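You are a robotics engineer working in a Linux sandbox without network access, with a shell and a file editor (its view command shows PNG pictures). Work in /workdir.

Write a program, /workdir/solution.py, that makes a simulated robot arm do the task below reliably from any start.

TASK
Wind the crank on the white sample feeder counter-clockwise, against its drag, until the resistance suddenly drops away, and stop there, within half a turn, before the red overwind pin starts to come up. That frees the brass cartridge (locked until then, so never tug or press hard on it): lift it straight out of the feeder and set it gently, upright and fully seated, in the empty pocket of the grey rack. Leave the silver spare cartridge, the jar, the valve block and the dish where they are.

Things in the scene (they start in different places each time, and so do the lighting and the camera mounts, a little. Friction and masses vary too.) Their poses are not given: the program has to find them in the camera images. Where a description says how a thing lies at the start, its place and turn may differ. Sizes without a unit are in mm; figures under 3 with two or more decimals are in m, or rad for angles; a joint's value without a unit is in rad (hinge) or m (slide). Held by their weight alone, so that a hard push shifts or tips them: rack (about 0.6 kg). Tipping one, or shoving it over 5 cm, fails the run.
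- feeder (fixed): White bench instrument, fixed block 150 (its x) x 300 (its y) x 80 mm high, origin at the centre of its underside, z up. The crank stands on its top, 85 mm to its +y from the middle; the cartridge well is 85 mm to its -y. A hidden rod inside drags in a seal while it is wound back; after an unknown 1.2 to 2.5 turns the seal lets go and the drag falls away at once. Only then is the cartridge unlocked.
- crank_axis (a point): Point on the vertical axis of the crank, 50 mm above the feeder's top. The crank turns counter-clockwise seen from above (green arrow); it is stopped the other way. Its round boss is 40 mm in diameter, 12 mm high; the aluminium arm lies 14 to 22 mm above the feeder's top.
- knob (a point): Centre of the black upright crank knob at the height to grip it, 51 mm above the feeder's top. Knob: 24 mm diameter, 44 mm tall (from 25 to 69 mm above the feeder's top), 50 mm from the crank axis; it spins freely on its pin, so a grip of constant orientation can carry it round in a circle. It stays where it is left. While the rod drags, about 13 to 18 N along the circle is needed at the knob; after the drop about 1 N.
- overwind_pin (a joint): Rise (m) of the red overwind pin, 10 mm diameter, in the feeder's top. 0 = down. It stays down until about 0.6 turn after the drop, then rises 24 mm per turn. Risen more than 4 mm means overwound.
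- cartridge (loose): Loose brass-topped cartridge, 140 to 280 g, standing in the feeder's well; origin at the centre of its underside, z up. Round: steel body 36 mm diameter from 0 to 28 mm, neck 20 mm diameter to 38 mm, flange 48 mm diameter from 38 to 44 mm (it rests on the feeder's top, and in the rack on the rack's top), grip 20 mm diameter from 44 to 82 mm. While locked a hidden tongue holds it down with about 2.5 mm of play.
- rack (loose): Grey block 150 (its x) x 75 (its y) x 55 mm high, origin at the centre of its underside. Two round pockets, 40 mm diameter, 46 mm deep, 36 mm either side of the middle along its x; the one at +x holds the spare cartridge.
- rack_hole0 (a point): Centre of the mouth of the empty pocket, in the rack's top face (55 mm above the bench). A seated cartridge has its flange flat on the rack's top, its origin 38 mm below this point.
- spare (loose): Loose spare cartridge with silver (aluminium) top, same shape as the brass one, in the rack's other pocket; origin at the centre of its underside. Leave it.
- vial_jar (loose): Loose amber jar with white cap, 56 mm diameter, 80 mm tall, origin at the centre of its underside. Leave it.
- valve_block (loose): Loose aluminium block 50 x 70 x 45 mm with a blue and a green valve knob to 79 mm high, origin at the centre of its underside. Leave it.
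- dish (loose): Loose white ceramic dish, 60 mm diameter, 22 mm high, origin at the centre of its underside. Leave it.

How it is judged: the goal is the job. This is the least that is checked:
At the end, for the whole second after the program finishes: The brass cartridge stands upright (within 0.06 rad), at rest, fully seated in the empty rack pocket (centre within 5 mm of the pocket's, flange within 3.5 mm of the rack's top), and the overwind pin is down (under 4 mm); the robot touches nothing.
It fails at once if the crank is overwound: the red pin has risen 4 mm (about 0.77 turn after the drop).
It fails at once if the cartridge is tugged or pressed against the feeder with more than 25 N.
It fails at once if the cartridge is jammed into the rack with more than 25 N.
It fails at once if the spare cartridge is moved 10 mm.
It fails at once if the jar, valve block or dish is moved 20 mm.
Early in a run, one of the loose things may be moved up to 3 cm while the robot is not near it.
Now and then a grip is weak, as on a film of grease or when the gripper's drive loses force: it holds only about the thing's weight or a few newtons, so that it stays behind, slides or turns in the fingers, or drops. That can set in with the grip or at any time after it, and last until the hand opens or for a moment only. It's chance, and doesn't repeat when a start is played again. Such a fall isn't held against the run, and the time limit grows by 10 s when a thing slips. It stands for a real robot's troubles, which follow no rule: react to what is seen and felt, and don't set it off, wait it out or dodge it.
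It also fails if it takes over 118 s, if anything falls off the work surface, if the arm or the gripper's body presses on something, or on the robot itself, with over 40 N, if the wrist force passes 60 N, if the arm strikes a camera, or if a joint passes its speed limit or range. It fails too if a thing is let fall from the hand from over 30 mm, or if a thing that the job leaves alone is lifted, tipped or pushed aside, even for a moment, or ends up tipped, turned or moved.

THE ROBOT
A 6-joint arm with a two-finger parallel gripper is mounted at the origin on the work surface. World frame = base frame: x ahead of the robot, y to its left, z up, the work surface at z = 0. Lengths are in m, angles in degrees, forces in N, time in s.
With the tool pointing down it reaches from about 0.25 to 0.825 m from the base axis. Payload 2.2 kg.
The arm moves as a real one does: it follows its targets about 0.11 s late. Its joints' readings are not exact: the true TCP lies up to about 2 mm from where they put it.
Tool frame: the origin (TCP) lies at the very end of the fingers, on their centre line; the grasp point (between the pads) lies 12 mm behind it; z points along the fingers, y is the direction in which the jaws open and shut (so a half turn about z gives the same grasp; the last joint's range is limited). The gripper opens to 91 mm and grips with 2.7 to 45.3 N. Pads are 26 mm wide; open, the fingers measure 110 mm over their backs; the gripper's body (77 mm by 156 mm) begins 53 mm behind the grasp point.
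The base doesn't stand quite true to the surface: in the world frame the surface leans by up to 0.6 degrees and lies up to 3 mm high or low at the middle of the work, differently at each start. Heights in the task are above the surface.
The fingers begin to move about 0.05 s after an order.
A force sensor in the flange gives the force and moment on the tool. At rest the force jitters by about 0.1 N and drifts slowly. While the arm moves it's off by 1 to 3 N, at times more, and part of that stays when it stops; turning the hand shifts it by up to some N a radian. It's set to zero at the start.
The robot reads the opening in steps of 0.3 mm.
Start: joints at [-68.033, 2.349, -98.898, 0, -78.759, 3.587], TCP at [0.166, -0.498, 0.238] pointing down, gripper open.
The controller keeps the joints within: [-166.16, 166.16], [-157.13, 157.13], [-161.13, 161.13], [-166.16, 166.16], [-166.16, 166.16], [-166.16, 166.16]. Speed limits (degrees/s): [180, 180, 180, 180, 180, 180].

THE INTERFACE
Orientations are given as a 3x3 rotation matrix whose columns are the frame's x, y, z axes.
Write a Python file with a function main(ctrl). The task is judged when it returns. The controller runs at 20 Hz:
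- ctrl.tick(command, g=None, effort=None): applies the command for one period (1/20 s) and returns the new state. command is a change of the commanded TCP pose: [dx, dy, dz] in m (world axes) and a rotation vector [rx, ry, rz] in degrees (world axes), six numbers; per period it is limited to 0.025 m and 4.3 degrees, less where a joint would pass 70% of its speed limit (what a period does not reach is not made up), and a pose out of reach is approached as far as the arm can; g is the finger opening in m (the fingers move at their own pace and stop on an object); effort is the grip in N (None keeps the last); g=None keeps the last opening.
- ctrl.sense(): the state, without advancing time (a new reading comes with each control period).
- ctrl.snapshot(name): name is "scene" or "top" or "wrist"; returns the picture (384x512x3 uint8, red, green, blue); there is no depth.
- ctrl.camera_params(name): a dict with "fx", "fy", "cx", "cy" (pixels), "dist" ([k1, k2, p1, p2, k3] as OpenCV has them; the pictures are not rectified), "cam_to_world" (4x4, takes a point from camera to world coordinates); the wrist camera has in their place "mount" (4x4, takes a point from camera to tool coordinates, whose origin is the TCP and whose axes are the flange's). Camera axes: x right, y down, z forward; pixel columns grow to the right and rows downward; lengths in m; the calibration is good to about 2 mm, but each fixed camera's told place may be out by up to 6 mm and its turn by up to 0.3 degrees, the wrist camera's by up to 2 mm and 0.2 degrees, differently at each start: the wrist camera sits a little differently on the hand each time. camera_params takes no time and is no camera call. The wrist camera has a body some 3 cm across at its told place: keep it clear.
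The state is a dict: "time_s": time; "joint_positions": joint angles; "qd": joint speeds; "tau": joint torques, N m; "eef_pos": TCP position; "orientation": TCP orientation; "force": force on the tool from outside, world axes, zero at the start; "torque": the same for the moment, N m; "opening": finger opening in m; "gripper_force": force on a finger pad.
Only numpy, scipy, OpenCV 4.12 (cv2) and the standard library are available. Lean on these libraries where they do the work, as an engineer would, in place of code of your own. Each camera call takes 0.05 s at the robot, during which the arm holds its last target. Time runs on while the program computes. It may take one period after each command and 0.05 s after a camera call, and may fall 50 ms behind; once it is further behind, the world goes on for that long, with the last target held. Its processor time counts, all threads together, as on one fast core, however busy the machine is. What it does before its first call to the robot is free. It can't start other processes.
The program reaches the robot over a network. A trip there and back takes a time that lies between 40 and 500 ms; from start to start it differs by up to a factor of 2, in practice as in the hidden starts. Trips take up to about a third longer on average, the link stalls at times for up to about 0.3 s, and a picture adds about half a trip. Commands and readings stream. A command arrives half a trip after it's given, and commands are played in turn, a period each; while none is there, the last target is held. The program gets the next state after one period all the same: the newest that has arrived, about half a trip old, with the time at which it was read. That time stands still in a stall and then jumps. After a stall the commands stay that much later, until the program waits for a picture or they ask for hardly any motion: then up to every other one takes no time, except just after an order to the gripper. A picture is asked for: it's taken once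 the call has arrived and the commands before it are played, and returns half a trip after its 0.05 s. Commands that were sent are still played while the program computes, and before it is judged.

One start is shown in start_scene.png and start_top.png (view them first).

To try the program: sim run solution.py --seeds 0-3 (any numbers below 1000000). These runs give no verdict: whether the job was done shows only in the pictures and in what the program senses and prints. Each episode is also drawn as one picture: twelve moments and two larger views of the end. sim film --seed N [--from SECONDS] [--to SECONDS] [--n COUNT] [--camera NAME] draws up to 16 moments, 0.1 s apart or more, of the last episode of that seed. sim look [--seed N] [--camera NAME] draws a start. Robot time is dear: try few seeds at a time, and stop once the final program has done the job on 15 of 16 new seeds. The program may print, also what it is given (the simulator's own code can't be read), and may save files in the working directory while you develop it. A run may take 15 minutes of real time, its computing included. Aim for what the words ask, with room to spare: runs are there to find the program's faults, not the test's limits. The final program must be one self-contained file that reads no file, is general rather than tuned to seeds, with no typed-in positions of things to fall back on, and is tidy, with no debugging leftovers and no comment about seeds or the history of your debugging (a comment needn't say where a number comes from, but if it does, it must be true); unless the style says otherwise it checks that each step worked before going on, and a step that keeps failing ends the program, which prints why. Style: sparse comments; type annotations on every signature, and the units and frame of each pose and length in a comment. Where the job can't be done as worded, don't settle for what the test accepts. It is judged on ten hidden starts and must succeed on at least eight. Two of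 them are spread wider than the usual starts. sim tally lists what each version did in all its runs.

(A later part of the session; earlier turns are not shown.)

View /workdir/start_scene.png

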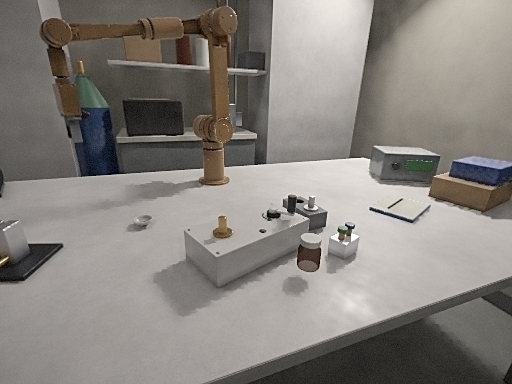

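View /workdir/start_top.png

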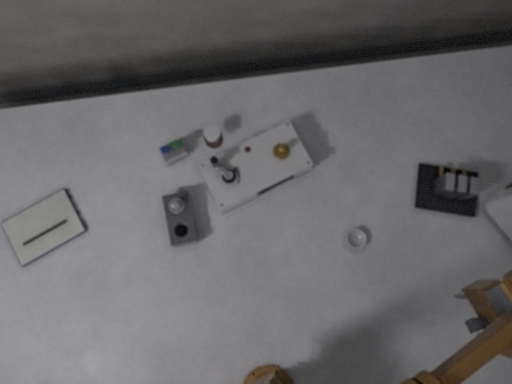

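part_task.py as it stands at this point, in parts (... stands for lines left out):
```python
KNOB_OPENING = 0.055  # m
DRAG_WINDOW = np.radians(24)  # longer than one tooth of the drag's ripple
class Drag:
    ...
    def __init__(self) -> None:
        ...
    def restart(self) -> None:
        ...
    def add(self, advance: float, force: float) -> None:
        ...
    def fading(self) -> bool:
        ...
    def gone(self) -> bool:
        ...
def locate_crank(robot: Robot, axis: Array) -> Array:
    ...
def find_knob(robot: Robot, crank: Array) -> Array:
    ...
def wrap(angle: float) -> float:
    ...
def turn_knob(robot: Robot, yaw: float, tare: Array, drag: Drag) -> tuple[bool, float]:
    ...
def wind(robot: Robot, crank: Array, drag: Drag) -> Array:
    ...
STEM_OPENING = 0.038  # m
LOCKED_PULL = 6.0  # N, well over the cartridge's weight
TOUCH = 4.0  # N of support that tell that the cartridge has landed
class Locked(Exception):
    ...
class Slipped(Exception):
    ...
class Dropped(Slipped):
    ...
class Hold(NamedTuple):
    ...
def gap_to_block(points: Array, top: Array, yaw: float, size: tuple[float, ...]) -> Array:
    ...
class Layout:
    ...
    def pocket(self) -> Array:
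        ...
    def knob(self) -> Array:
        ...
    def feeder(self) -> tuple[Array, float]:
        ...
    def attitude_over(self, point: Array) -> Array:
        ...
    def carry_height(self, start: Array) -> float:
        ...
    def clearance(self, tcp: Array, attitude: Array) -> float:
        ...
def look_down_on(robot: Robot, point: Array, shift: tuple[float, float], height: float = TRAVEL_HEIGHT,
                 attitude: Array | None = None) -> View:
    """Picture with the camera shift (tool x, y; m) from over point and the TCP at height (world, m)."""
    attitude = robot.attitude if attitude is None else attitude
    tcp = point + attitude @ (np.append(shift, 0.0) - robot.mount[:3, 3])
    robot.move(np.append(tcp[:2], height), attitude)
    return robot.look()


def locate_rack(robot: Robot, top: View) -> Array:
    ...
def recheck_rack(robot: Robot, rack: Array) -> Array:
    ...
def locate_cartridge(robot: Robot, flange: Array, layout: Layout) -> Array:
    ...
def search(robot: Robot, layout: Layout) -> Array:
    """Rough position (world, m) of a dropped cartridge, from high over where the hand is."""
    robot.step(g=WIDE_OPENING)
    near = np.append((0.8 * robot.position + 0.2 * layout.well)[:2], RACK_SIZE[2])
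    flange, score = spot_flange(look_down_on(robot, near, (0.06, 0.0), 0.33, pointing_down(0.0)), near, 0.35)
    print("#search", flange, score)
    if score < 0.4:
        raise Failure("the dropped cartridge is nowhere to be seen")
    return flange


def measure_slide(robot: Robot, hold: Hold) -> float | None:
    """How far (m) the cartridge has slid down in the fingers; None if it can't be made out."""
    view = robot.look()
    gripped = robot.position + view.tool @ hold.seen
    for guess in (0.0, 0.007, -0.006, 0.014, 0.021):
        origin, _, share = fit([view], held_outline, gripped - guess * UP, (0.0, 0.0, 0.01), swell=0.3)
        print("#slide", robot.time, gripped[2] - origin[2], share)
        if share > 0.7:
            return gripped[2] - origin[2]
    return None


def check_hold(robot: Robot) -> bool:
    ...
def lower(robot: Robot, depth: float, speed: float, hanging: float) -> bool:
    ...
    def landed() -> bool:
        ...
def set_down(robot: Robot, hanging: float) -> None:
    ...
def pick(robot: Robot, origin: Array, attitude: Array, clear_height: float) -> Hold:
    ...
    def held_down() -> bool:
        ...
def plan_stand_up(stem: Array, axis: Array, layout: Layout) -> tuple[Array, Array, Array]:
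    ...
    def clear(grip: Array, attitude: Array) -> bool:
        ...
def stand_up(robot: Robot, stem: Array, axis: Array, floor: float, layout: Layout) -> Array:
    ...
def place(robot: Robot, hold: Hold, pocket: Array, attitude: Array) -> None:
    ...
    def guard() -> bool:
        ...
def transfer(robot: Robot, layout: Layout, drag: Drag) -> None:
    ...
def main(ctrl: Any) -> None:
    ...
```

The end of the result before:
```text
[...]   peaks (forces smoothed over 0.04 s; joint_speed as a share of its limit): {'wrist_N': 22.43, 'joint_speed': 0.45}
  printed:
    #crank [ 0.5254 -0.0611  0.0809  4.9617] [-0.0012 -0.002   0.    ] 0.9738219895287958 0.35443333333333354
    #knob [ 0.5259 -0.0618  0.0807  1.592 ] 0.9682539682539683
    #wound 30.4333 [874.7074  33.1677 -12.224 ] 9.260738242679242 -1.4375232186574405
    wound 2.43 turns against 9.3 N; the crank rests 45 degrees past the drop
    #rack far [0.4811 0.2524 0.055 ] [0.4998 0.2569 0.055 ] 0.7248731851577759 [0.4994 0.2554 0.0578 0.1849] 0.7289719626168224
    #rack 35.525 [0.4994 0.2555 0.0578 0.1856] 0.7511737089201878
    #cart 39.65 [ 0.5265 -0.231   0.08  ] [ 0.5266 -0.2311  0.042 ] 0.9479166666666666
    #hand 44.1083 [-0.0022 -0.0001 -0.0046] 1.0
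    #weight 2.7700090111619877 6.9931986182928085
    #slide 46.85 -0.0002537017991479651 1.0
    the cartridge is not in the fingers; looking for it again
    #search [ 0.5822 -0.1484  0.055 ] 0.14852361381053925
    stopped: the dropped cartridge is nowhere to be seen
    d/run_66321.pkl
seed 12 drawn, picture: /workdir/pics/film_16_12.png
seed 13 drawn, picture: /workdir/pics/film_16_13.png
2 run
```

```bash
cd /workdir; python3 - <<'E'
import pickle,cv2,numpy as np
L=lambda n:pickle.load(open(f'd/run_{n}.pkl','rb'))['pics']
ims=[]
for n,im,s in L(53185)[-1:]+L(66321)[-1:]+[p for p in L(50182) if p[2]['time_s']>42][:4]:
    im=im[...,::-1].copy();cv2.putText(im,'%.1f'%s['time_s'],(5,375),0,.6,(0,255,255));ims.append(im)
cv2.imwrite('s.png',np.vstack([np.hstack(ims[i:i+3]) for i in range(0,6,3)]))
E
```

View /workdir/s.png

View /workdir/pics/film_16_13.png

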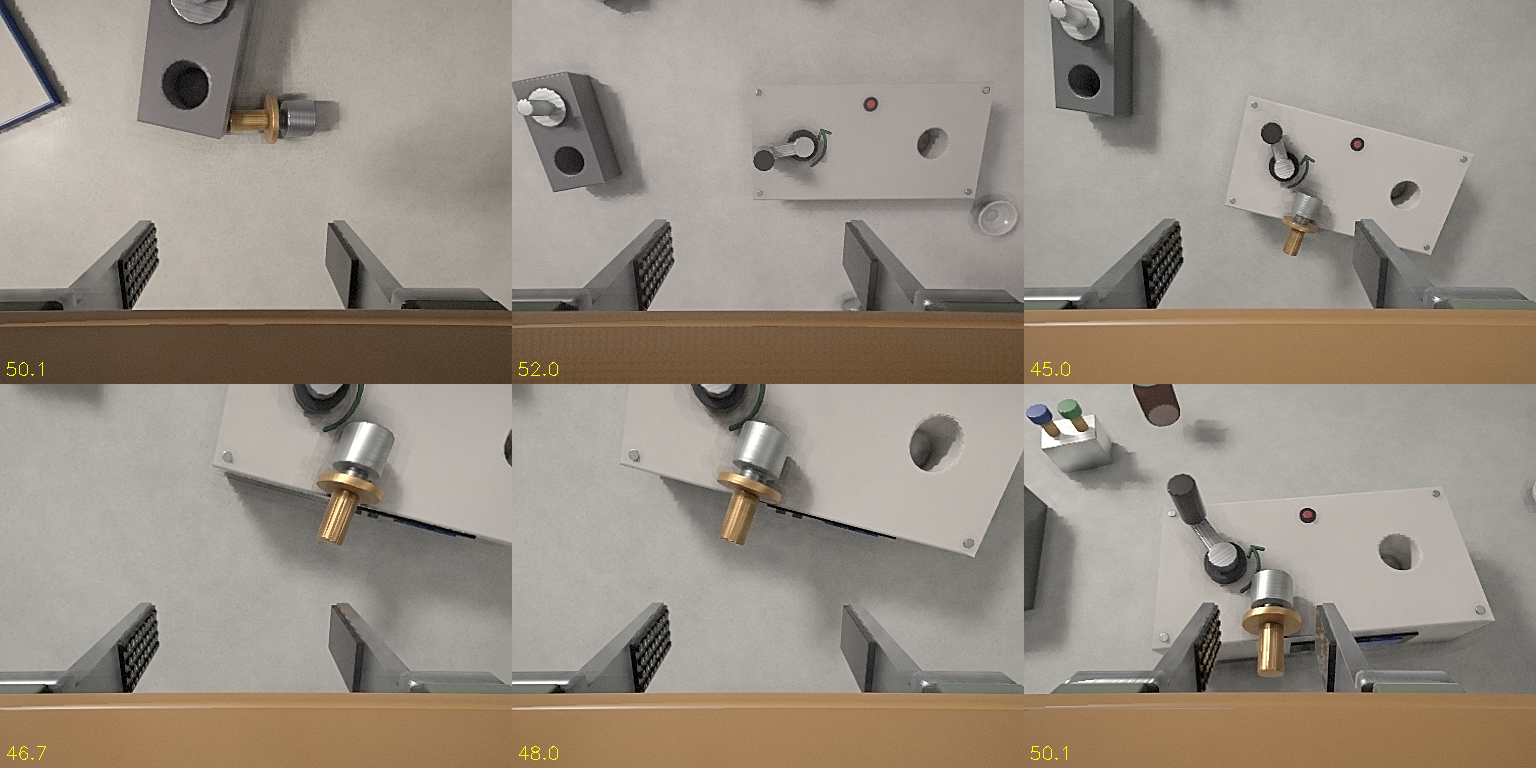

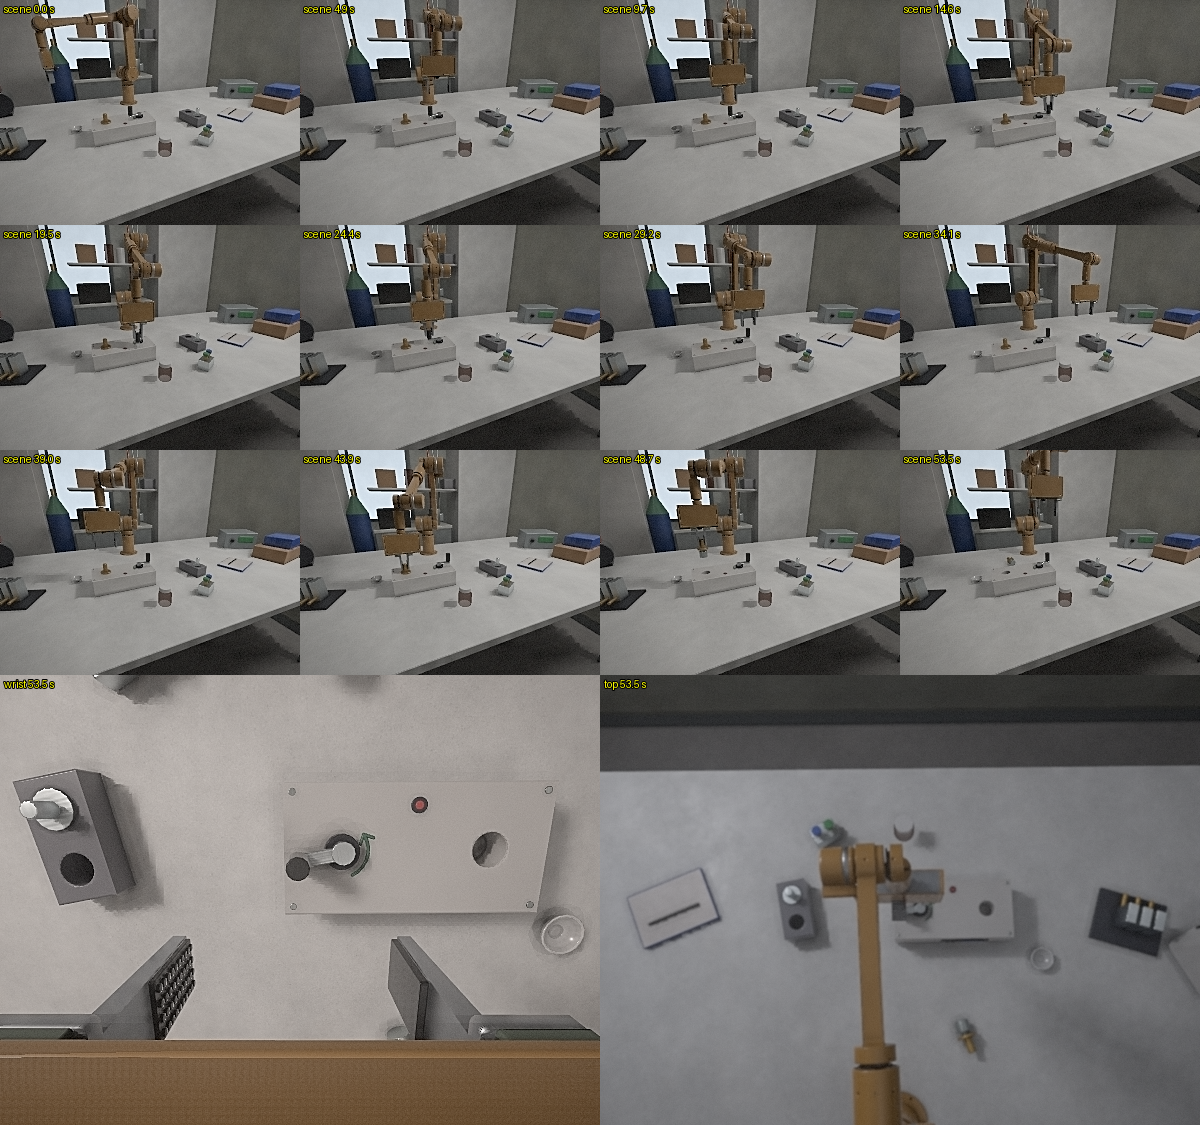

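```bash
cd /workdir; python3 - <<'E'
def rep(s,a,b):
    assert s.count(a)==1,(s.count(a),a); return s.replace(a,b)
s=open('part_task.py').read()
a=s.index("    flange, score = spot_flange(look_down_on");b=s.index("def measure_slide")
s=s[:a]+'''    for outward in (0.06, -0.1, 0.25):
        view = look_down_on(robot, near, (outward, 0.0), 0.33, pointing_down(0.0))
        flange, score = spot_flange(view, near, 0.4)
        print("#search", flange, score)
        if score > 0.5:
            return flange
    raise Failure("the dropped cartridge is nowhere to be seen")


'''+s[b:]
s=rep(s,'''    robot.move(np.append(tcp[:2], height), attitude)
''','''    radius = np.hypot(tcp[0], tcp[1])
    tcp *= np.clip(radius, ARM_REACH[0] + 0.03, ARM_REACH[1] - 0.05) / radius
    robot.move(np.append(tcp[:2], height), attitude)
''')
open('part_task.py','w').write(s)
E
cat > build.sh <<'E'
cat part_vision.py part_robot.py part_task.py | grep -v 'print("#' > solution.py
E
sh build.sh; awk 'length>110{print FILENAME": "FNR": "length}' solution.py; wc -l solution.py; sed -n '255,520p' solution.py
```

```bash
cd /workdir; sleep 1; sed -n '520,$p' solution.py
```

```text
solution.py: 388: 112
solution.py: 747: 111
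solution.py: 837: 111
solution.py: 841: 111
973 solution.py
    return [boss._replace(visible=RIM @ arm < 0.7),
            knob._replace(visible=knob.points[:, 2] > x[2] + KNOB_GRIP_HEIGHT)]


def cartridge_outline(x: Array, eye: Array) -> list[Edge]:
    """x: the upright cartridge's origin (world, m)."""
    return [silhouette(x[:3], FLANGE, eye, "chroma")]


def held_outline(x: Array, eye: Array) -> list[Edge]:
    """As cartridge_outline, between the fingers: the flange's near edge and the stem's far edge."""
    nearness = RIM @ (eye - x[:3]) / np.linalg.norm(eye[:2] - x[:2])
    return [silhouette(x[:3], FLANGE, eye, "chroma")._replace(visible=nearness > 0.6),
            silhouette(x[:3], STEM, eye, "chroma")._replace(visible=nearness < -0.6)]


def rack_outline(x: Array, eye: Array) -> list[Edge]:
    """x: the centre of the empty pocket's mouth (world, m), and the rack's yaw."""
    middle = x[:3] + POCKET_OFFSET * heading(x[3])
    points, normals = [], []
    for side in range(4):
        normal = heading(x[3] + side * np.pi / 2)
        along = np.linspace(-0.44, 0.44, 20) * RACK_SIZE[1 - side % 2]
        points.append(middle + normal * RACK_SIZE[side % 2] / 2 + np.outer(along, np.cross(UP, normal)))
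        normals.append(np.tile(normal, (len(along), 1)))
    points, normals = np.vstack(points), np.vstack(normals)
    sides = Edge(points, normals, "dark", ((eye - points) * normals).sum(axis=1) < 0)
    floor = x[:3] + POCKET_RADIUS * RIM - POCKET_DEPTH * UP
    at_mouth = floor + (eye - floor) * POCKET_DEPTH / (eye[2] - floor[0, 2])
    return [sides, Edge(floor, RIM, "dark", np.linalg.norm(at_mouth - x[:3], axis=1) < POCKET_RADIUS)]


def knob_yaw(views: list[View], axis: Array) -> float:
    """Rough yaw of the crank: where, round axis (world, m), the knob's black top is."""
    yaws = np.radians(np.arange(0, 360, 3))
    disc = np.vstack([0.85 * RIM[::3], 0.4 * RIM[::6]]) * KNOB[0] + KNOB[2] * UP
    points = (axis + CRANK_RADIUS * heading(yaws)[:, None] + disc).reshape(-1, 3)
    darkness = sum(v.sample("dark", v.project(points).reshape(len(yaws), -1, 2)) for v in views)
    return float(yaws[darkness.sum(axis=1).argmax()])


def fit_lying(view: View, brass: Array, floor: float) -> tuple[Array, Array, float]:
    """Grip point (world, m), axis and silhouette overlap of a cartridge lying at world z = floor m.

    brass is any point (world, m) on the line of sight to its brass part."""
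    rims = [np.vstack([radius * RIM[::2] + (z - STEM_GRIP_HEIGHT) * UP for z in ends])
            for radius, *ends in (FLANGE, STEM)]
    height = floor + BODY_RADIUS * np.cos(LYING_SLOPE) + STEM_GRIP_HEIGHT * np.sin(LYING_SLOPE)
    middle = view.eye + (brass - view.eye) * (height - view.eye[2]) / (brass[2] - view.eye[2])
    centre = view.project(middle[None])[0]
    mask = cv2.getRectSubPix(view.brass, (121, 121), tuple(centre)) > 0.35

    def frame(yaw: float) -> Array:
        return Rotation.from_euler("yz", [np.pi / 2 - LYING_SLOPE, yaw]).as_matrix()

    def mismatch(x: Array) -> float:
        drawn = np.zeros(mask.shape, np.uint8)
        for rim in rims:
            pixels = view.project([x[0], x[1], height] + rim @ frame(x[2]).T) - centre + 60
            cv2.fillConvexPoly(drawn, cv2.convexHull((16 * pixels).astype(np.int32)), 1, shift=4)
        return -np.count_nonzero(drawn & mask) / (np.count_nonzero(drawn | mask) + 1)

    start = min((np.append((middle + 0.012 * heading(yaw))[:2], yaw)
                 for yaw in np.arange(0, 2 * np.pi, 0.15)), key=mismatch)
    simplex = start + np.vstack([np.zeros(3), np.diag([0.006, 0.006, 0.2])])
    best = minimize(mismatch, start, method="Nelder-Mead", options={"initial_simplex": simplex})
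    return np.append(best.x[:2], height), frame(best.x[2])[:, 2], -best.fun


# ---------------------------------------------------------------- the robot

PAD_SETBACK = 0.012  # m from the TCP back to the grasp point
HAND_HALF_SIZE = np.array([0.039, 0.078])  # the gripper's body, m, tool x and y
HAND_PARTS = [  # opposite corners (tool frame, m) of the fingers, the body, the camera and the wrist
    ((-0.013, -0.036, -0.065), (0.013, 0.036, 0.0)),
    ((*-HAND_HALF_SIZE, -0.17), (*HAND_HALF_SIZE, -0.065)),
    ((0.05, -0.02, -0.17), (0.09, 0.02, -0.135)),
    ((-0.05, -0.05, -0.33), (0.05, 0.05, -0.17)),
]
HAND_ROW = 290  # the gripper's body fills the wrist picture below about this row
WIDE_OPENING = 0.090  # m; the fingers are then out of the camera's way
TRAVEL_HEIGHT = 0.185  # m, world z of a TCP that clears everything on the bench
FIRM, GENTLE = 45.0, 7.0  # grips, N; the gentle one slides before it can tug or jam the cartridge


def pointing_down(yaw: float) -> Array:
    return np.column_stack([heading(yaw), heading(yaw - np.pi / 2), -UP])


class Robot:
    """Keeps track of the commanded TCP pose (world, m) and of the link's delay."""

    def __init__(self, ctrl: Any) -> None:
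        self.ctrl = ctrl
        self.state: State = ctrl.sense()
        self.target = np.array(self.state["eef_pos"])
        self.attitude = np.array(self.state["orientation"])
        self.wrist_camera = ctrl.camera_params("wrist")
        self.mount = np.array(self.wrist_camera["mount"])  # camera to tool, m
        self.trips: list[float] = []

    @property
    def position(self) -> Array:
        """The TCP as last read (world, m)."""
        return np.array(self.state["eef_pos"])

    @property
    def force(self) -> Array:
        return np.array(self.state["force"])

    @property
    def time(self) -> float:
        return self.state["time_s"]

    @property
    def delay(self) -> float:
        """Time from giving a command to reading that the arm has followed it."""
        return 0.16 + (float(np.median(self.trips)) if self.trips else 0.5)

    def step(self, target: Array | None = None, turn: Array | None = None, **gripper: float) -> bool:
        """One period towards target (world, m), turning by a rotation vector; True on a new reading."""
        shift = np.zeros(3) if target is None else target - self.target
        turn = np.zeros(3) if turn is None else turn
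        before = self.time
        self.state = self.ctrl.tick(np.append(shift, np.degrees(turn)), **gripper)
        self.target = self.target + shift
        self.attitude = Rotation.from_rotvec(turn).as_matrix() @ self.attitude
        return self.time > before

    def move(self, goal: Array, attitude: Array | None = None, speed: float = 0.25,
             stop: Callable[[], bool] | None = None) -> bool:
        """Ease the TCP straight to goal (world, m) at a mean speed in m/s; False if stopped."""
        start = self.target
        turn = np.zeros(3) if attitude is None else Rotation.from_matrix(attitude @ self.attitude.T).as_rotvec()
        distance, angle = np.linalg.norm(goal - start), np.linalg.norm(turn)
        duration = max(distance / speed, 2.2 * distance ** 0.5, angle / 0.9, 0.7 * angle ** 0.5)
        shares = (1 - np.cos(np.linspace(0, np.pi, int(duration / PERIOD) + 2))) / 2
        for share, gain in zip(shares[1:], np.diff(shares)):
            if self.step(start + share * (goal - start), gain * turn) and stop and stop():
                return False
        return True

    def settle(self, stop: Callable[[], bool] | None = None) -> bool:
        """Wait until the readings show the arm at rest after the commands so far; False if stopped."""
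        earliest = self.time + self.delay + 0.1
        while self.time < earliest or (max(abs(self.state["qd"])) > 0.6 and self.time < earliest + 1.5):
            if self.step() and stop and stop():
                return False
        return True

    def arrive(self, goal: Array, attitude: Array, speed: float = 0.25) -> None:
        """Move to goal (world, m), come to rest, and make up for what the controller held back."""
        for _ in range(3):
            self.move(goal, attitude, speed)
            self.settle()
            twist = Rotation.from_matrix(attitude.T @ self.state["orientation"]).magnitude()
            if np.linalg.norm(self.position - goal) < 0.003 and twist < 0.015:
                return
            self.target, self.attitude = self.position, np.array(self.state["orientation"])
        raise Failure("the arm cannot get to a pose that it needs")

    def descend(self, goal: Array) -> bool:
        """Bring the open fingers down to rest at goal (world, m); False, and back up, on a bump."""
        start, free = self.target, self.force

        def bumped() -> bool:
            return bool(np.linalg.norm(self.force - free) > 10.0)

        if self.move(goal, speed=0.07, stop=bumped) and self.settle(bumped):
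            return True
        self.move(start)
        return False

    def mean_force(self, count: int = 4) -> Array:
        forces = [self.force]
        while len(forces) < count:
            if self.step():
                forces.append(self.force)
        return np.mean(forces, axis=0)

    def grip(self, opening: float, effort: float) -> float:
        """Order an opening (m), wait for the fingers to stop, and return the opening reached."""
        self.step(g=opening, effort=effort)
        earliest = self.time + self.delay + 0.15
        seen = [self.state["opening"]]
        while self.time < earliest + 2.5:
            if self.step():
                seen.append(self.state["opening"])
                started = abs(seen[-1] - seen[0]) > 0.001 or self.time > earliest + 0.4
                if started and self.time > earliest and np.ptp(seen[-4:]) < 0.0004:
                    break
        return seen[-1]

    def let_go(self, opening: float) -> None:
        """Open to opening m, unless the fingers have shut on nothing, and rise straight up."""
        if self.state["opening"] > 0.017:
            self.grip(opening, GENTLE)
        self.move(np.append(self.target[:2], max(TRAVEL_HEIGHT, self.target[2])), speed=0.12)

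    def snapshot(self, camera: str) -> Array:
        self.step()
        before = self.time
        image = self.ctrl.snapshot(camera)
        self.state = self.ctrl.sense()
        self.trips.append(float(np.clip((self.time - before - 0.1) / 1.5, 0.04, 0.7)))
        return image

    def look(self) -> View:
        """Wrist picture with the arm at rest."""
        for _ in range(3):
            for _ in range(6):
                self.step()
            image = self.snapshot("wrist")
            if max(abs(self.state["qd"])) < 0.8:
                break
        tool = np.eye(4)
        tool[:3, :3], tool[:3, 3] = self.state["orientation"], self.position
        return View(image, self.wrist_camera, tool @ self.mount, tool[:3, :3], HAND_ROW)

    def overview(self) -> View:
        params = self.ctrl.camera_params("top")
        return View(self.snapshot("top"), params, np.array(params["cam_to_world"]), np.eye(3))


# ---------------------------------------------------------------- the crank

KNOB_OPENING = 0.055  # m
DRAG_WINDOW = np.radians(24)  # longer than one tooth of the drag's ripple


class Drag:
    """The force along the crank's circle, recorded against the angle wound."""

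    def __init__(self) -> None:
        self.angles: list[float] = []
        self.forces: list[float] = []
        self.level = 0.0
        self.recent = np.inf
        self.wound = 0.0
        self.free = 0.0  # angle wound since the drag fell away

    def restart(self) -> None:
        self.angles, self.forces, self.recent = [], [], np.inf

    def add(self, advance: float, force: float) -> None:
        self.wound += advance
        if self.angles and self.wound < self.angles[-1] + 0.008:
            return
        self.angles.append(self.wound)
        self.forces.append(force)
        if self.wound - self.angles[0] > 1.2 * DRAG_WINDOW:
            window = self.wound - np.linspace(0, DRAG_WINDOW, 25)
            self.recent = np.interp(window, self.angles, self.forces).mean()
            self.level = max(self.level, self.recent)
            if self.recent > 0.6 * self.level:
                self.free = 0.0
        self.free += self.wound - self.angles[-2:][0]

    @property
    def fading(self) -> bool:
        return self.recent < 0.6 * self.level

    @property
    def gone(self) -> bool:
        return self.recent < max(2.5, 0.28 * self.level)
```

```text


def locate_crank(robot: Robot, axis: Array) -> Array:
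    """Crank parameters (see crank_outline) from a rough position of its axis (world, m).

    The hand is turned between the pictures, which also shows where the camera sits on it."""
    views = []
    for yaw, back, height in ((-1.1, 0.0, 0.13), (1.1, 0.0, 0.12), (0.0, 0.03, 0.105)):
        robot.move(np.array([axis[0] - back, axis[1], FEEDER_HEIGHT + height]), pointing_down(yaw))
        views.append(robot.look())
    points, plan = views[-1].plan("light", axis, 0.05)
    near = np.linalg.norm(points - axis, axis=2) < 0.03
    axis, _ = best_cell(points, boss_likeness(plan) * near)
    axis[2] = FEEDER_HEIGHT
    crank, offset, share = fit(views, crank_outline, np.append(axis, knob_yaw(views, axis)),
                               (0.01, 0.01, 0.004, 0.2), mount=0.003)
    if share < 0.6:
        raise Failure("the crank could not be made out in the wrist pictures")
    robot.mount[:3, 3] += offset
    return crank


def find_knob(robot: Robot, crank: Array) -> Array:
    """Crank parameters with the yaw measured afresh."""
    robot.move(np.array([crank[0] - 0.03, crank[1], TRAVEL_HEIGHT]), pointing_down(0.0))
    views = [robot.look()]
    seen, _, share = fit(views, crank_outline, np.append(crank[:3], knob_yaw(views, crank[:3])),
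                         (0.001, 0.001, 0.0005, 0.2))
    if share < 0.5:
        raise Failure("the crank's knob could not be found again")
    return np.append(crank[:3], seen[3])


def wrap(angle: float) -> float:
    return (angle + np.pi) % (2 * np.pi) - np.pi


def turn_knob(robot: Robot, yaw: float, tare: Array, drag: Drag) -> tuple[bool, float]:
    """Carry the gripped knob round from yaw until the drag is gone or the grip goes wrong.

    Returns whether the grip held, and the yaw the hand got to."""
    centre = robot.position - CRANK_RADIUS * heading(yaw)
    width = robot.state["opening"]
    cruise = float(np.clip(0.5 / robot.delay, 0.75, 1.0))
    aim, rate, give = yaw, 0.0, np.zeros(2)  # give: radial and vertical yield, m
    idle, firm_by = 0.0, robot.time + robot.delay + 0.5
    free_limit = min(drag.free + np.radians(75), np.radians(120))
    drag.restart()
    while idle < robot.delay + 0.1:
        wanted = 0.0 if drag.gone else 0.5 if drag.fading else cruise
        rate += np.clip(wanted - rate, -0.25, 0.1)
        aim += rate * PERIOD
        idle = idle + PERIOD if drag.gone else 0.0
        if not robot.step(centre + (CRANK_RADIUS + give[0]) * heading(aim) + give[1] * UP):
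            continue
        arm, force = robot.position - centre, robot.force - tare
        advance = wrap(np.arctan2(arm[1], arm[0]) - yaw)
        yaw += advance
        stray = np.array([np.hypot(arm[0], arm[1]) - CRANK_RADIUS, arm[2]])
        strain = np.array([force @ heading(yaw), force[2]])
        limp = robot.time > firm_by and robot.state["gripper_force"] < FIRM / 2
        if (limp or abs(robot.state["opening"] - width) > 0.002 or max(abs(stray)) > 0.004
                or np.linalg.norm(force) > 38.0):
            return False, yaw
        give += 0.25 * (stray + 6e-5 * strain - give)
        drag.add(advance, -force @ heading(yaw + np.pi / 2))
        if drag.wound > 3.2 * 2 * np.pi:
            raise Failure("the crank's drag had not dropped after three turns")
        if drag.free > free_limit:
            break
    return True, yaw


def wind(robot: Robot, crank: Array, drag: Drag) -> Array:
    """Wind until the drag drops, regripping if the knob slips; returns the crank's parameters."""
    for _ in range(5):
        grasp = crank[:3] + CRANK_RADIUS * heading(crank[3]) + (KNOB_GRIP_HEIGHT - PAD_SETBACK) * UP
        robot.step(g=KNOB_OPENING, effort=FIRM)
        robot.move(grasp + 0.055 * UP)
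        down = robot.descend(grasp)
        tare, yaw = robot.mean_force(), crank[3]
        held = down and abs(robot.grip(0.0, GENTLE) - 2 * KNOB[0]) < 0.003
        if held:
            robot.step(effort=FIRM)
            held, yaw = turn_knob(robot, yaw, tare, drag)
        robot.let_go(KNOB_OPENING)
        crank = find_knob(robot, crank)
        lag = wrap(yaw - crank[3])
        # A knob sliding out of the fingers feels like the drop, but it gets left behind.
        if held and lag < np.radians(15):
            print(f"wound {drag.wound / (2 * np.pi):.2f} turns against {drag.level:.1f} N; "
                  f"the crank rests {np.degrees(drag.free - lag):.0f} degrees past the drop")
            return crank
        drag.free = max(0.0, drag.free - max(lag, 0.0))
        print("the knob slipped; gripping it again")
    raise Failure("the knob kept slipping out of the fingers")


# ---------------------------------------------------------------- the cartridge

STEM_OPENING = 0.038  # m
LOCKED_PULL = 6.0  # N, well over the cartridge's weight
TOUCH = 4.0  # N of support that tell that the cartridge has landed


class Locked(Exception):
    """The feeder still holds the cartridge down."""


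class Slipped(Exception):
    """The grip on the cartridge is bad and has to be taken anew."""


class Dropped(Slipped):
    """The cartridge has left the fingers."""


class Hold(NamedTuple):
    """The gripped cartridge's origin (tool frame, m): as located before, and as seen in the hand."""
    offset: Array
    seen: Array


def gap_to_block(points: Array, top: Array, yaw: float, size: tuple[float, ...]) -> Array:
    """How far (m) points lie outside a block with the middle of its top at top (world, m)."""
    local = (points - top) @ Rotation.from_euler("z", yaw).as_matrix()
    return np.maximum((abs(local[:, :2]) - np.divide(size, 2)).max(axis=1), local[:, 2])


@dataclass
class Layout:
    """Where things were found (world, m)."""
    crank: Array  # see crank_outline
    rack: Array  # see rack_outline
    well: Array
    coloured: Array  # points on coloured things, such as the jar and the valve knobs

    @property
    def pocket(self) -> Array:
        return self.rack[:3]

    @property
    def knob(self) -> Array:
        return self.crank[:3] + CRANK_RADIUS * heading(self.crank[3])

    @property
    def feeder(self) -> tuple[Array, float]:
        """Middle of the feeder's top (world, m) and its yaw."""
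        along = (self.crank[:3] - self.well) * [1, 1, 0]
        return self.crank[:3] - along / 2, np.arctan2(-along[0], along[1])

    def attitude_over(self, point: Array) -> Array:
        """Hand orientation that keeps the gripper's body, low over point (world, m), off the knob."""
        attitudes = [pointing_down(yaw) for yaw in np.radians([0, 30, -30, 60, -60, 90])]
        gaps = [max(abs((self.knob - point) @ a[:, :2]) - HAND_HALF_SIZE) for a in attitudes]
        return attitudes[np.minimum(gaps, 0.03).argmax()]

    def carry_height(self, start: Array) -> float:
        """Lowest safe world z (m) of the cartridge's underside from start (world, m) to the pocket."""
        gap = np.linalg.norm((np.linspace(start, self.pocket, 100) - self.knob)[:, :2], axis=1).min()
        return self.crank[2] + (KNOB[2] + 0.02 if gap < 0.055 else 0.042)

    def clearance(self, tcp: Array, attitude: Array) -> float:
        """Gap (m) between the open hand at tcp (world, m) and the things on the bench."""
        cube = np.mgrid[0:1:9j, 0:1:9j, 0:1:9j].reshape(3, -1).T
        local = np.vstack([low + cube * np.subtract(high, low) for low, high in HAND_PARTS])
        hand = tcp + local @ attitude.T
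        along = POCKET_OFFSET * heading(self.rack[3])
        blocks = [(*self.feeder, FEEDER_SIZE), (self.knob + KNOB[2] * UP, 0.0, (0.03, 0.03)),
                  (self.crank[:3] + KNOB[1] * UP, 0.0, (0.04, 0.04)),
                  (self.pocket + along, self.rack[3], RACK_SIZE[:2]),
                  (self.pocket + 2 * along + (FLANGE[2] - FLANGE[1]) * UP, self.rack[3], (0.05, 0.05)),
                  (self.pocket + 2 * along + (STEM[2] - FLANGE[1]) * UP, self.rack[3], (0.024, 0.024))]
        blocks += [(point + 0.03 * UP, 0.0, (0.06, 0.06)) for point in self.coloured
                   if np.linalg.norm(point - tcp) < 0.25]
        return min(gap_to_block(hand, *block).min() for block in blocks)


def look_down_on(robot: Robot, point: Array, shift: tuple[float, float], height: float = TRAVEL_HEIGHT,
                 attitude: Array | None = None) -> View:
    """Picture with the camera shift (tool x, y; m) from over point and the TCP at height (world, m)."""
    attitude = robot.attitude if attitude is None else attitude
    tcp = point + attitude @ (np.append(shift, 0.0) - robot.mount[:3, 3])
    radius = np.hypot(tcp[0], tcp[1])
    tcp *= np.clip(radius, ARM_REACH[0] + 0.03, ARM_REACH[1] - 0.05) / radius
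    robot.move(np.append(tcp[:2], height), attitude)
    return robot.look()


def locate_rack(robot: Robot, top: View) -> Array:
    """Rack parameters (see rack_outline), spotted in the top view and measured from the wrist."""
    robot.step(g=WIDE_OPENING)
    candidate = None
    for _ in range(2):
        pocket = candidate = spot_pocket(top, AHEAD + RACK_SIZE[2] * UP, SURVEY_REACH, candidate)[0]
        for _ in range(2):
            first = look_down_on(robot, pocket, (0.065, 0.025))
            pocket, yaw, score = spot_pocket(first, pocket, 0.17)
            rack, _, share = fit([first], rack_outline, np.append(pocket, yaw),
                                 (0.01, 0.01, 0.003, 0.1), reach=6.0, swell=0.2)
            if score < 0.45 or share < 0.45:
                continue
            second = look_down_on(robot, pocket + POCKET_OFFSET * heading(yaw), (0.02, -0.02))
            rack, _, share = fit([first, second], rack_outline, rack,
                                 (0.005, 0.005, 0.003, 0.1), reach=3.0, swell=0.2)
            if share > 0.5:
                return rack
    raise Failure("the rack could not be made out in the pictures")


def recheck_rack(robot: Robot, rack: Array) -> Array:
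    """Rack parameters (see rack_outline) after a falling cartridge may have knocked it."""
    view = look_down_on(robot, rack[:3] + POCKET_OFFSET * heading(rack[3]), (0.02, 0.0))
    seen, _, share = fit([view], rack_outline, rack, (0.01, 0.01, 0.0, 0.1), reach=10.0, swell=0.2)
    return seen if share > 0.45 else rack


def locate_cartridge(robot: Robot, flange: Array, layout: Layout) -> Array:
    """Origin of the cartridge, stood up if need be, from a rough position of its flange (both world, m)."""
    for _ in range(3):
        robot.step(g=WIDE_OPENING)
        views, across = [], []
        for shift in ((0.04, -0.07), (0.01, 0.0)):
            views.append(look_down_on(robot, flange, shift, attitude=layout.attitude_over(layout.pocket)))
            flange, _ = spot_flange(views[-1], flange, 0.1)
            ray = flange - views[-1].eye
            across.append(np.eye(3) - np.outer(ray, ray) / (ray @ ray))
        crossing = np.linalg.lstsq(np.vstack(across), np.hstack([a @ v.eye for a, v in zip(across, views)]))[0]
        flange[2] = np.clip(crossing[2], FLANGE[2], FEEDER_HEIGHT + FLANGE[2])
        origin, _, share = fit(views, cartridge_outline, flange - FLANGE[2] * UP, (0.01, 0.01, 0.03))
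        if share > 0.7:
            return origin
        floor = layout.crank[2] if flange[2] > FEEDER_HEIGHT else layout.pocket[2] - RACK_SIZE[2]
        stem, axis, overlap = fit_lying(views[-1], flange, floor)
        if overlap > 0.7:
            print("the cartridge lies on its side; standing it up")
            flange = stand_up(robot, stem, axis, floor, layout)
    raise Failure("the cartridge is not to be seen standing upright")


def search(robot: Robot, layout: Layout) -> Array:
    """Rough position (world, m) of a dropped cartridge, from high over where the hand is."""
    robot.step(g=WIDE_OPENING)
    near = np.append((0.8 * robot.position + 0.2 * layout.well)[:2], RACK_SIZE[2])
    for outward in (0.06, -0.1, 0.25):
        view = look_down_on(robot, near, (outward, 0.0), 0.33, pointing_down(0.0))
        flange, score = spot_flange(view, near, 0.4)
        if score > 0.5:
            return flange
    raise Failure("the dropped cartridge is nowhere to be seen")


def measure_slide(robot: Robot, hold: Hold) -> float | None:
    """How far (m) the cartridge has slid down in the fingers; None if it can't be made out."""
    view = robot.look()
    gripped = robot.position + view.tool @ hold.seen
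    for guess in (0.0, 0.007, -0.006, 0.014, 0.021):
        origin, _, share = fit([view], held_outline, gripped - guess * UP, (0.0, 0.0, 0.01), swell=0.3)
        if share > 0.7:
            return gripped[2] - origin[2]
    return None


def check_hold(robot: Robot) -> bool:
    """Raise if the stem is not between the fingers; else False, as a guard that lets a move go on."""
    if abs(robot.state["opening"] - 2 * STEM[0]) > 0.003:
        raise Dropped("the cartridge is not in the fingers")
    return False


def lower(robot: Robot, depth: float, speed: float, hanging: float) -> bool:
    """Lower the cartridge by up to depth m; True if it lands. hanging is the z force while it's free."""
    def landed() -> bool:
        return check_hold(robot) or robot.force[2] - hanging > TOUCH

    unhindered = robot.move(robot.target - depth * UP, speed=speed, stop=landed) and robot.settle(landed)
    if not unhindered:
        robot.move(np.append(robot.target[:2], robot.position[2] - 0.001))
        robot.settle()
    return not unhindered


def set_down(robot: Robot, hanging: float) -> None:
    """Creep down, in strokes of a few mm, until the cartridge's weight is taken."""
    for depth in (0.007, 0.004, 0.006, 0.006, 0.006):
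        if lower(robot, depth, 0.005, hanging) or robot.mean_force()[2] - hanging > TOUCH / 2:
            return
    raise Slipped("the cartridge was not felt to land")


def pick(robot: Robot, origin: Array, attitude: Array, clear_height: float) -> Hold:
    """Grip the cartridge at origin and lift its underside straight to clear_height (world, m)."""
    grasp = origin + (STEM_GRIP_HEIGHT - PAD_SETBACK) * UP
    robot.step(g=STEM_OPENING, effort=GENTLE)
    robot.arrive(np.append(grasp[:2], TRAVEL_HEIGHT), attitude)
    if not robot.descend(grasp):
        raise Slipped("the hand met something on its way to the cartridge")
    tare = robot.mean_force()[2]
    robot.grip(0.0, GENTLE)
    check_hold(robot)
    view = robot.look()
    seen, _, share = fit([view], held_outline, origin, (0.004, 0.004, 0.01), swell=0.0)
    if share < 0.5:
        raise Slipped("the cartridge sits badly in the fingers")
    hold = Hold(offset=(origin - robot.position) @ view.tool * [1, 0, 1],  # the jaws centre it in y
                seen=(seen - robot.position) @ view.tool)

    def held_down() -> bool:
        return tare - robot.force[2] > LOCKED_PULL

    if not (robot.move(grasp + 0.006 * UP, speed=0.008, stop=held_down) and robot.settle(held_down)):
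        robot.move(grasp + 0.002 * UP)
        raise Locked("the cartridge is still locked")
    # The grip is checked while a sliding cartridge would still be in both the well and the fingers.
    trial_lift = 0.018
    snagged = not robot.move(grasp + trial_lift * UP, speed=0.025, stop=held_down)
    slide = measure_slide(robot, hold)
    if snagged or held_down() or slide is None or slide > 0.003 or robot.state["gripper_force"] < 0.8 * GENTLE:
        lower(robot, max(robot.target[2] - grasp[2] - (slide or 0.0), 0.0), 0.02, tare)
        raise Slipped("the cartridge slid in the fingers")
    robot.step(effort=FIRM)
    robot.move(np.append(grasp[:2], clear_height + hold.offset[2]), speed=0.06, stop=lambda: check_hold(robot))
    return hold


def plan_stand_up(stem: Array, axis: Array, layout: Layout) -> tuple[Array, Array, Array]:
    """Hand orientations to grip the lying stem (world, m) and to stand it up, and where (world, m).

    The quarter turn is shared between a lean at the grip and the opposite lean on the feeder's top."""
    middle, feeder_yaw = layout.feeder
    spot = middle - 0.035 * heading(feeder_yaw) - 0.025 * heading(feeder_yaw + np.pi / 2)
    yaw = np.arctan2(axis[1], axis[0])
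    hinge = heading(yaw + np.pi / 2)
    level = pointing_down(wrap(2 * yaw) / 2)

    def clear(grip: Array, attitude: Array) -> bool:
        return layout.clearance(grip + PAD_SETBACK * attitude[:, 2], attitude) > 0.004

    for lean in np.radians([40, 32, 24, 16, 8, 0]):
        lying = Rotation.from_rotvec(lean * hinge).as_matrix() @ level
        standing = Rotation.from_rotvec((LYING_SLOPE - np.pi / 2) * hinge).as_matrix() @ lying
        if clear(stem, lying) and clear(spot + STEM_GRIP_HEIGHT * UP, standing):
            return lying, standing, spot
    raise Failure("the cartridge lies where the hand cannot get at it")


def stand_up(robot: Robot, stem: Array, axis: Array, floor: float, layout: Layout) -> Array:
    """Stand the cartridge lying at world z = floor m on the feeder; returns its flange (world, m)."""
    lying, standing, spot = plan_stand_up(stem, axis, layout)
    robot.step(g=0.05, effort=GENTLE)
    robot.arrive(np.append(stem[:2], TRAVEL_HEIGHT), lying)
    for _ in range(6):  # it may still be rolling
        before = stem
        stem, axis, overlap = fit_lying(robot.look(), stem - 0.012 * axis, floor)
        if np.linalg.norm(stem - before) < 0.002:
            break
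    if overlap < 0.6:
        return stem
    lying, standing, spot = plan_stand_up(stem, axis, layout)
    grasp = stem + PAD_SETBACK * lying[:, 2]
    robot.arrive(np.append(grasp[:2], TRAVEL_HEIGHT), lying)
    if not robot.descend(grasp):
        raise Failure("the hand met something on its way to the lying cartridge")
    robot.grip(0.0, GENTLE)
    check_hold(robot)
    robot.step(effort=FIRM)
    robot.move(np.append(grasp[:2], TRAVEL_HEIGHT + 0.06), speed=0.12)
    rest = spot + STEM_GRIP_HEIGHT * UP + PAD_SETBACK * standing[:, 2]
    robot.arrive(np.append(rest[:2], robot.target[2]), standing, speed=0.1)
    robot.move(rest + 0.008 * UP, speed=0.08, stop=lambda: check_hold(robot))
    robot.step(effort=GENTLE)
    robot.settle()
    set_down(robot, robot.mean_force()[2])
    robot.let_go(STEM_OPENING)
    robot.arrive(robot.target + 0.015 * UP, layout.attitude_over(layout.pocket))
    return spot + FLANGE[2] * UP


def place(robot: Robot, hold: Hold, pocket: Array, attitude: Array) -> None:
    """Carry the cartridge to the pocket's mouth (world, m) and lower it until the flange rests."""
    def guard() -> bool:
        return check_hold(robot)

    at_mouth = pocket - attitude @ hold.offset
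    robot.move(np.append(at_mouth[:2], robot.target[2]), attitude, speed=0.2, stop=guard)
    robot.move(at_mouth + 0.028 * UP, speed=0.1, stop=guard)
    for nudge in 0.002 * np.array([[0, 0, 0], [1, 0, 0], [-1, 0, 0], [0, 1, 0], [0, -1, 0]]):
        slide = measure_slide(robot, hold)
        start = at_mouth + nudge + (0.005 + (0.02 if slide is None else slide)) * UP
        robot.move(start, speed=0.05, stop=guard)
        robot.step(effort=GENTLE)
        robot.settle(guard)
        hanging = robot.mean_force()[2]
        miss = pocket + nudge - robot.position - robot.state["orientation"] @ hold.offset
        robot.move(robot.target + miss * [1, 1, 0])
        # Short strokes near the mouth bound the push, however late the readings come.
        if not any(lower(robot, depth, speed, hanging)
                   for depth, speed in ((0.010, 0.012), (0.007, 0.012), (0.021, 0.022))):
            break
        print("the cartridge caught on the pocket; trying again")
        robot.move(start + 0.005 * UP, speed=0.04)
    else:
        raise Failure("the cartridge would not go into the pocket")
    set_down(robot, hanging)


def transfer(robot: Robot, layout: Layout, drag: Drag) -> None:
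    """Move the cartridge until it's seen seated in the pocket."""
    flange, fell = layout.well, False
    for tries_left in range(4, -1, -1):
        try:
            origin = locate_cartridge(robot, flange, layout)
            flange = origin + FLANGE[2] * UP
            error = origin + FLANGE[1] * UP - layout.pocket
            if np.linalg.norm(error[:2]) < 0.004 and -0.007 < error[2] < 0.003:
                print(f"cartridge seated, seen {np.round(1000 * error, 1)} mm from its place")
                return
            if fell:
                layout.rack, fell = recheck_rack(robot, layout.rack), False
            if tries_left:
                hold = pick(robot, origin, layout.attitude_over(origin), layout.carry_height(origin))
                place(robot, hold, layout.pocket, layout.attitude_over(layout.pocket))
                robot.let_go(STEM_OPENING)
                flange = layout.pocket + (FLANGE[2] - FLANGE[1]) * UP
        except Slipped as slip:
            print(f"{slip}; looking for it again")
            flange = robot.position - 0.01 * UP
            robot.let_go(STEM_OPENING)
            if isinstance(slip, Dropped):
                flange, fell = search(robot, layout), True
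        except Locked as lock:
            robot.let_go(STEM_OPENING)
            if drag.free > np.radians(70):
                raise Failure(f"{lock}, and more winding could overwind the crank") from lock
            print(f"{lock}; winding on")
            layout.crank = wind(robot, find_knob(robot, layout.crank), drag)
    raise Failure("the cartridge could not be brought into the pocket")


def main(ctrl: Any) -> None:
    robot = Robot(ctrl)
    try:
        top = robot.overview()
        well, flange_score = spot_flange(top, AHEAD + FEEDER_HEIGHT * UP, SURVEY_REACH)
        axis, boss_score = spot_boss(top, well)
        if min(flange_score, boss_score) < 0.35:
            raise Failure("the feeder is not to be seen in the top picture")
        drag = Drag()
        crank = wind(robot, locate_crank(robot, axis), drag)
        cells, colour = top.plan("brass", AHEAD + RACK_SIZE[2] * UP, SURVEY_REACH)
        layout = Layout(crank, locate_rack(robot, top), well, cells[abs(colour) > 0.3][::8])
        transfer(robot, layout, drag)
    except Failure as failure:
        print(f"stopped: {failure}")
```

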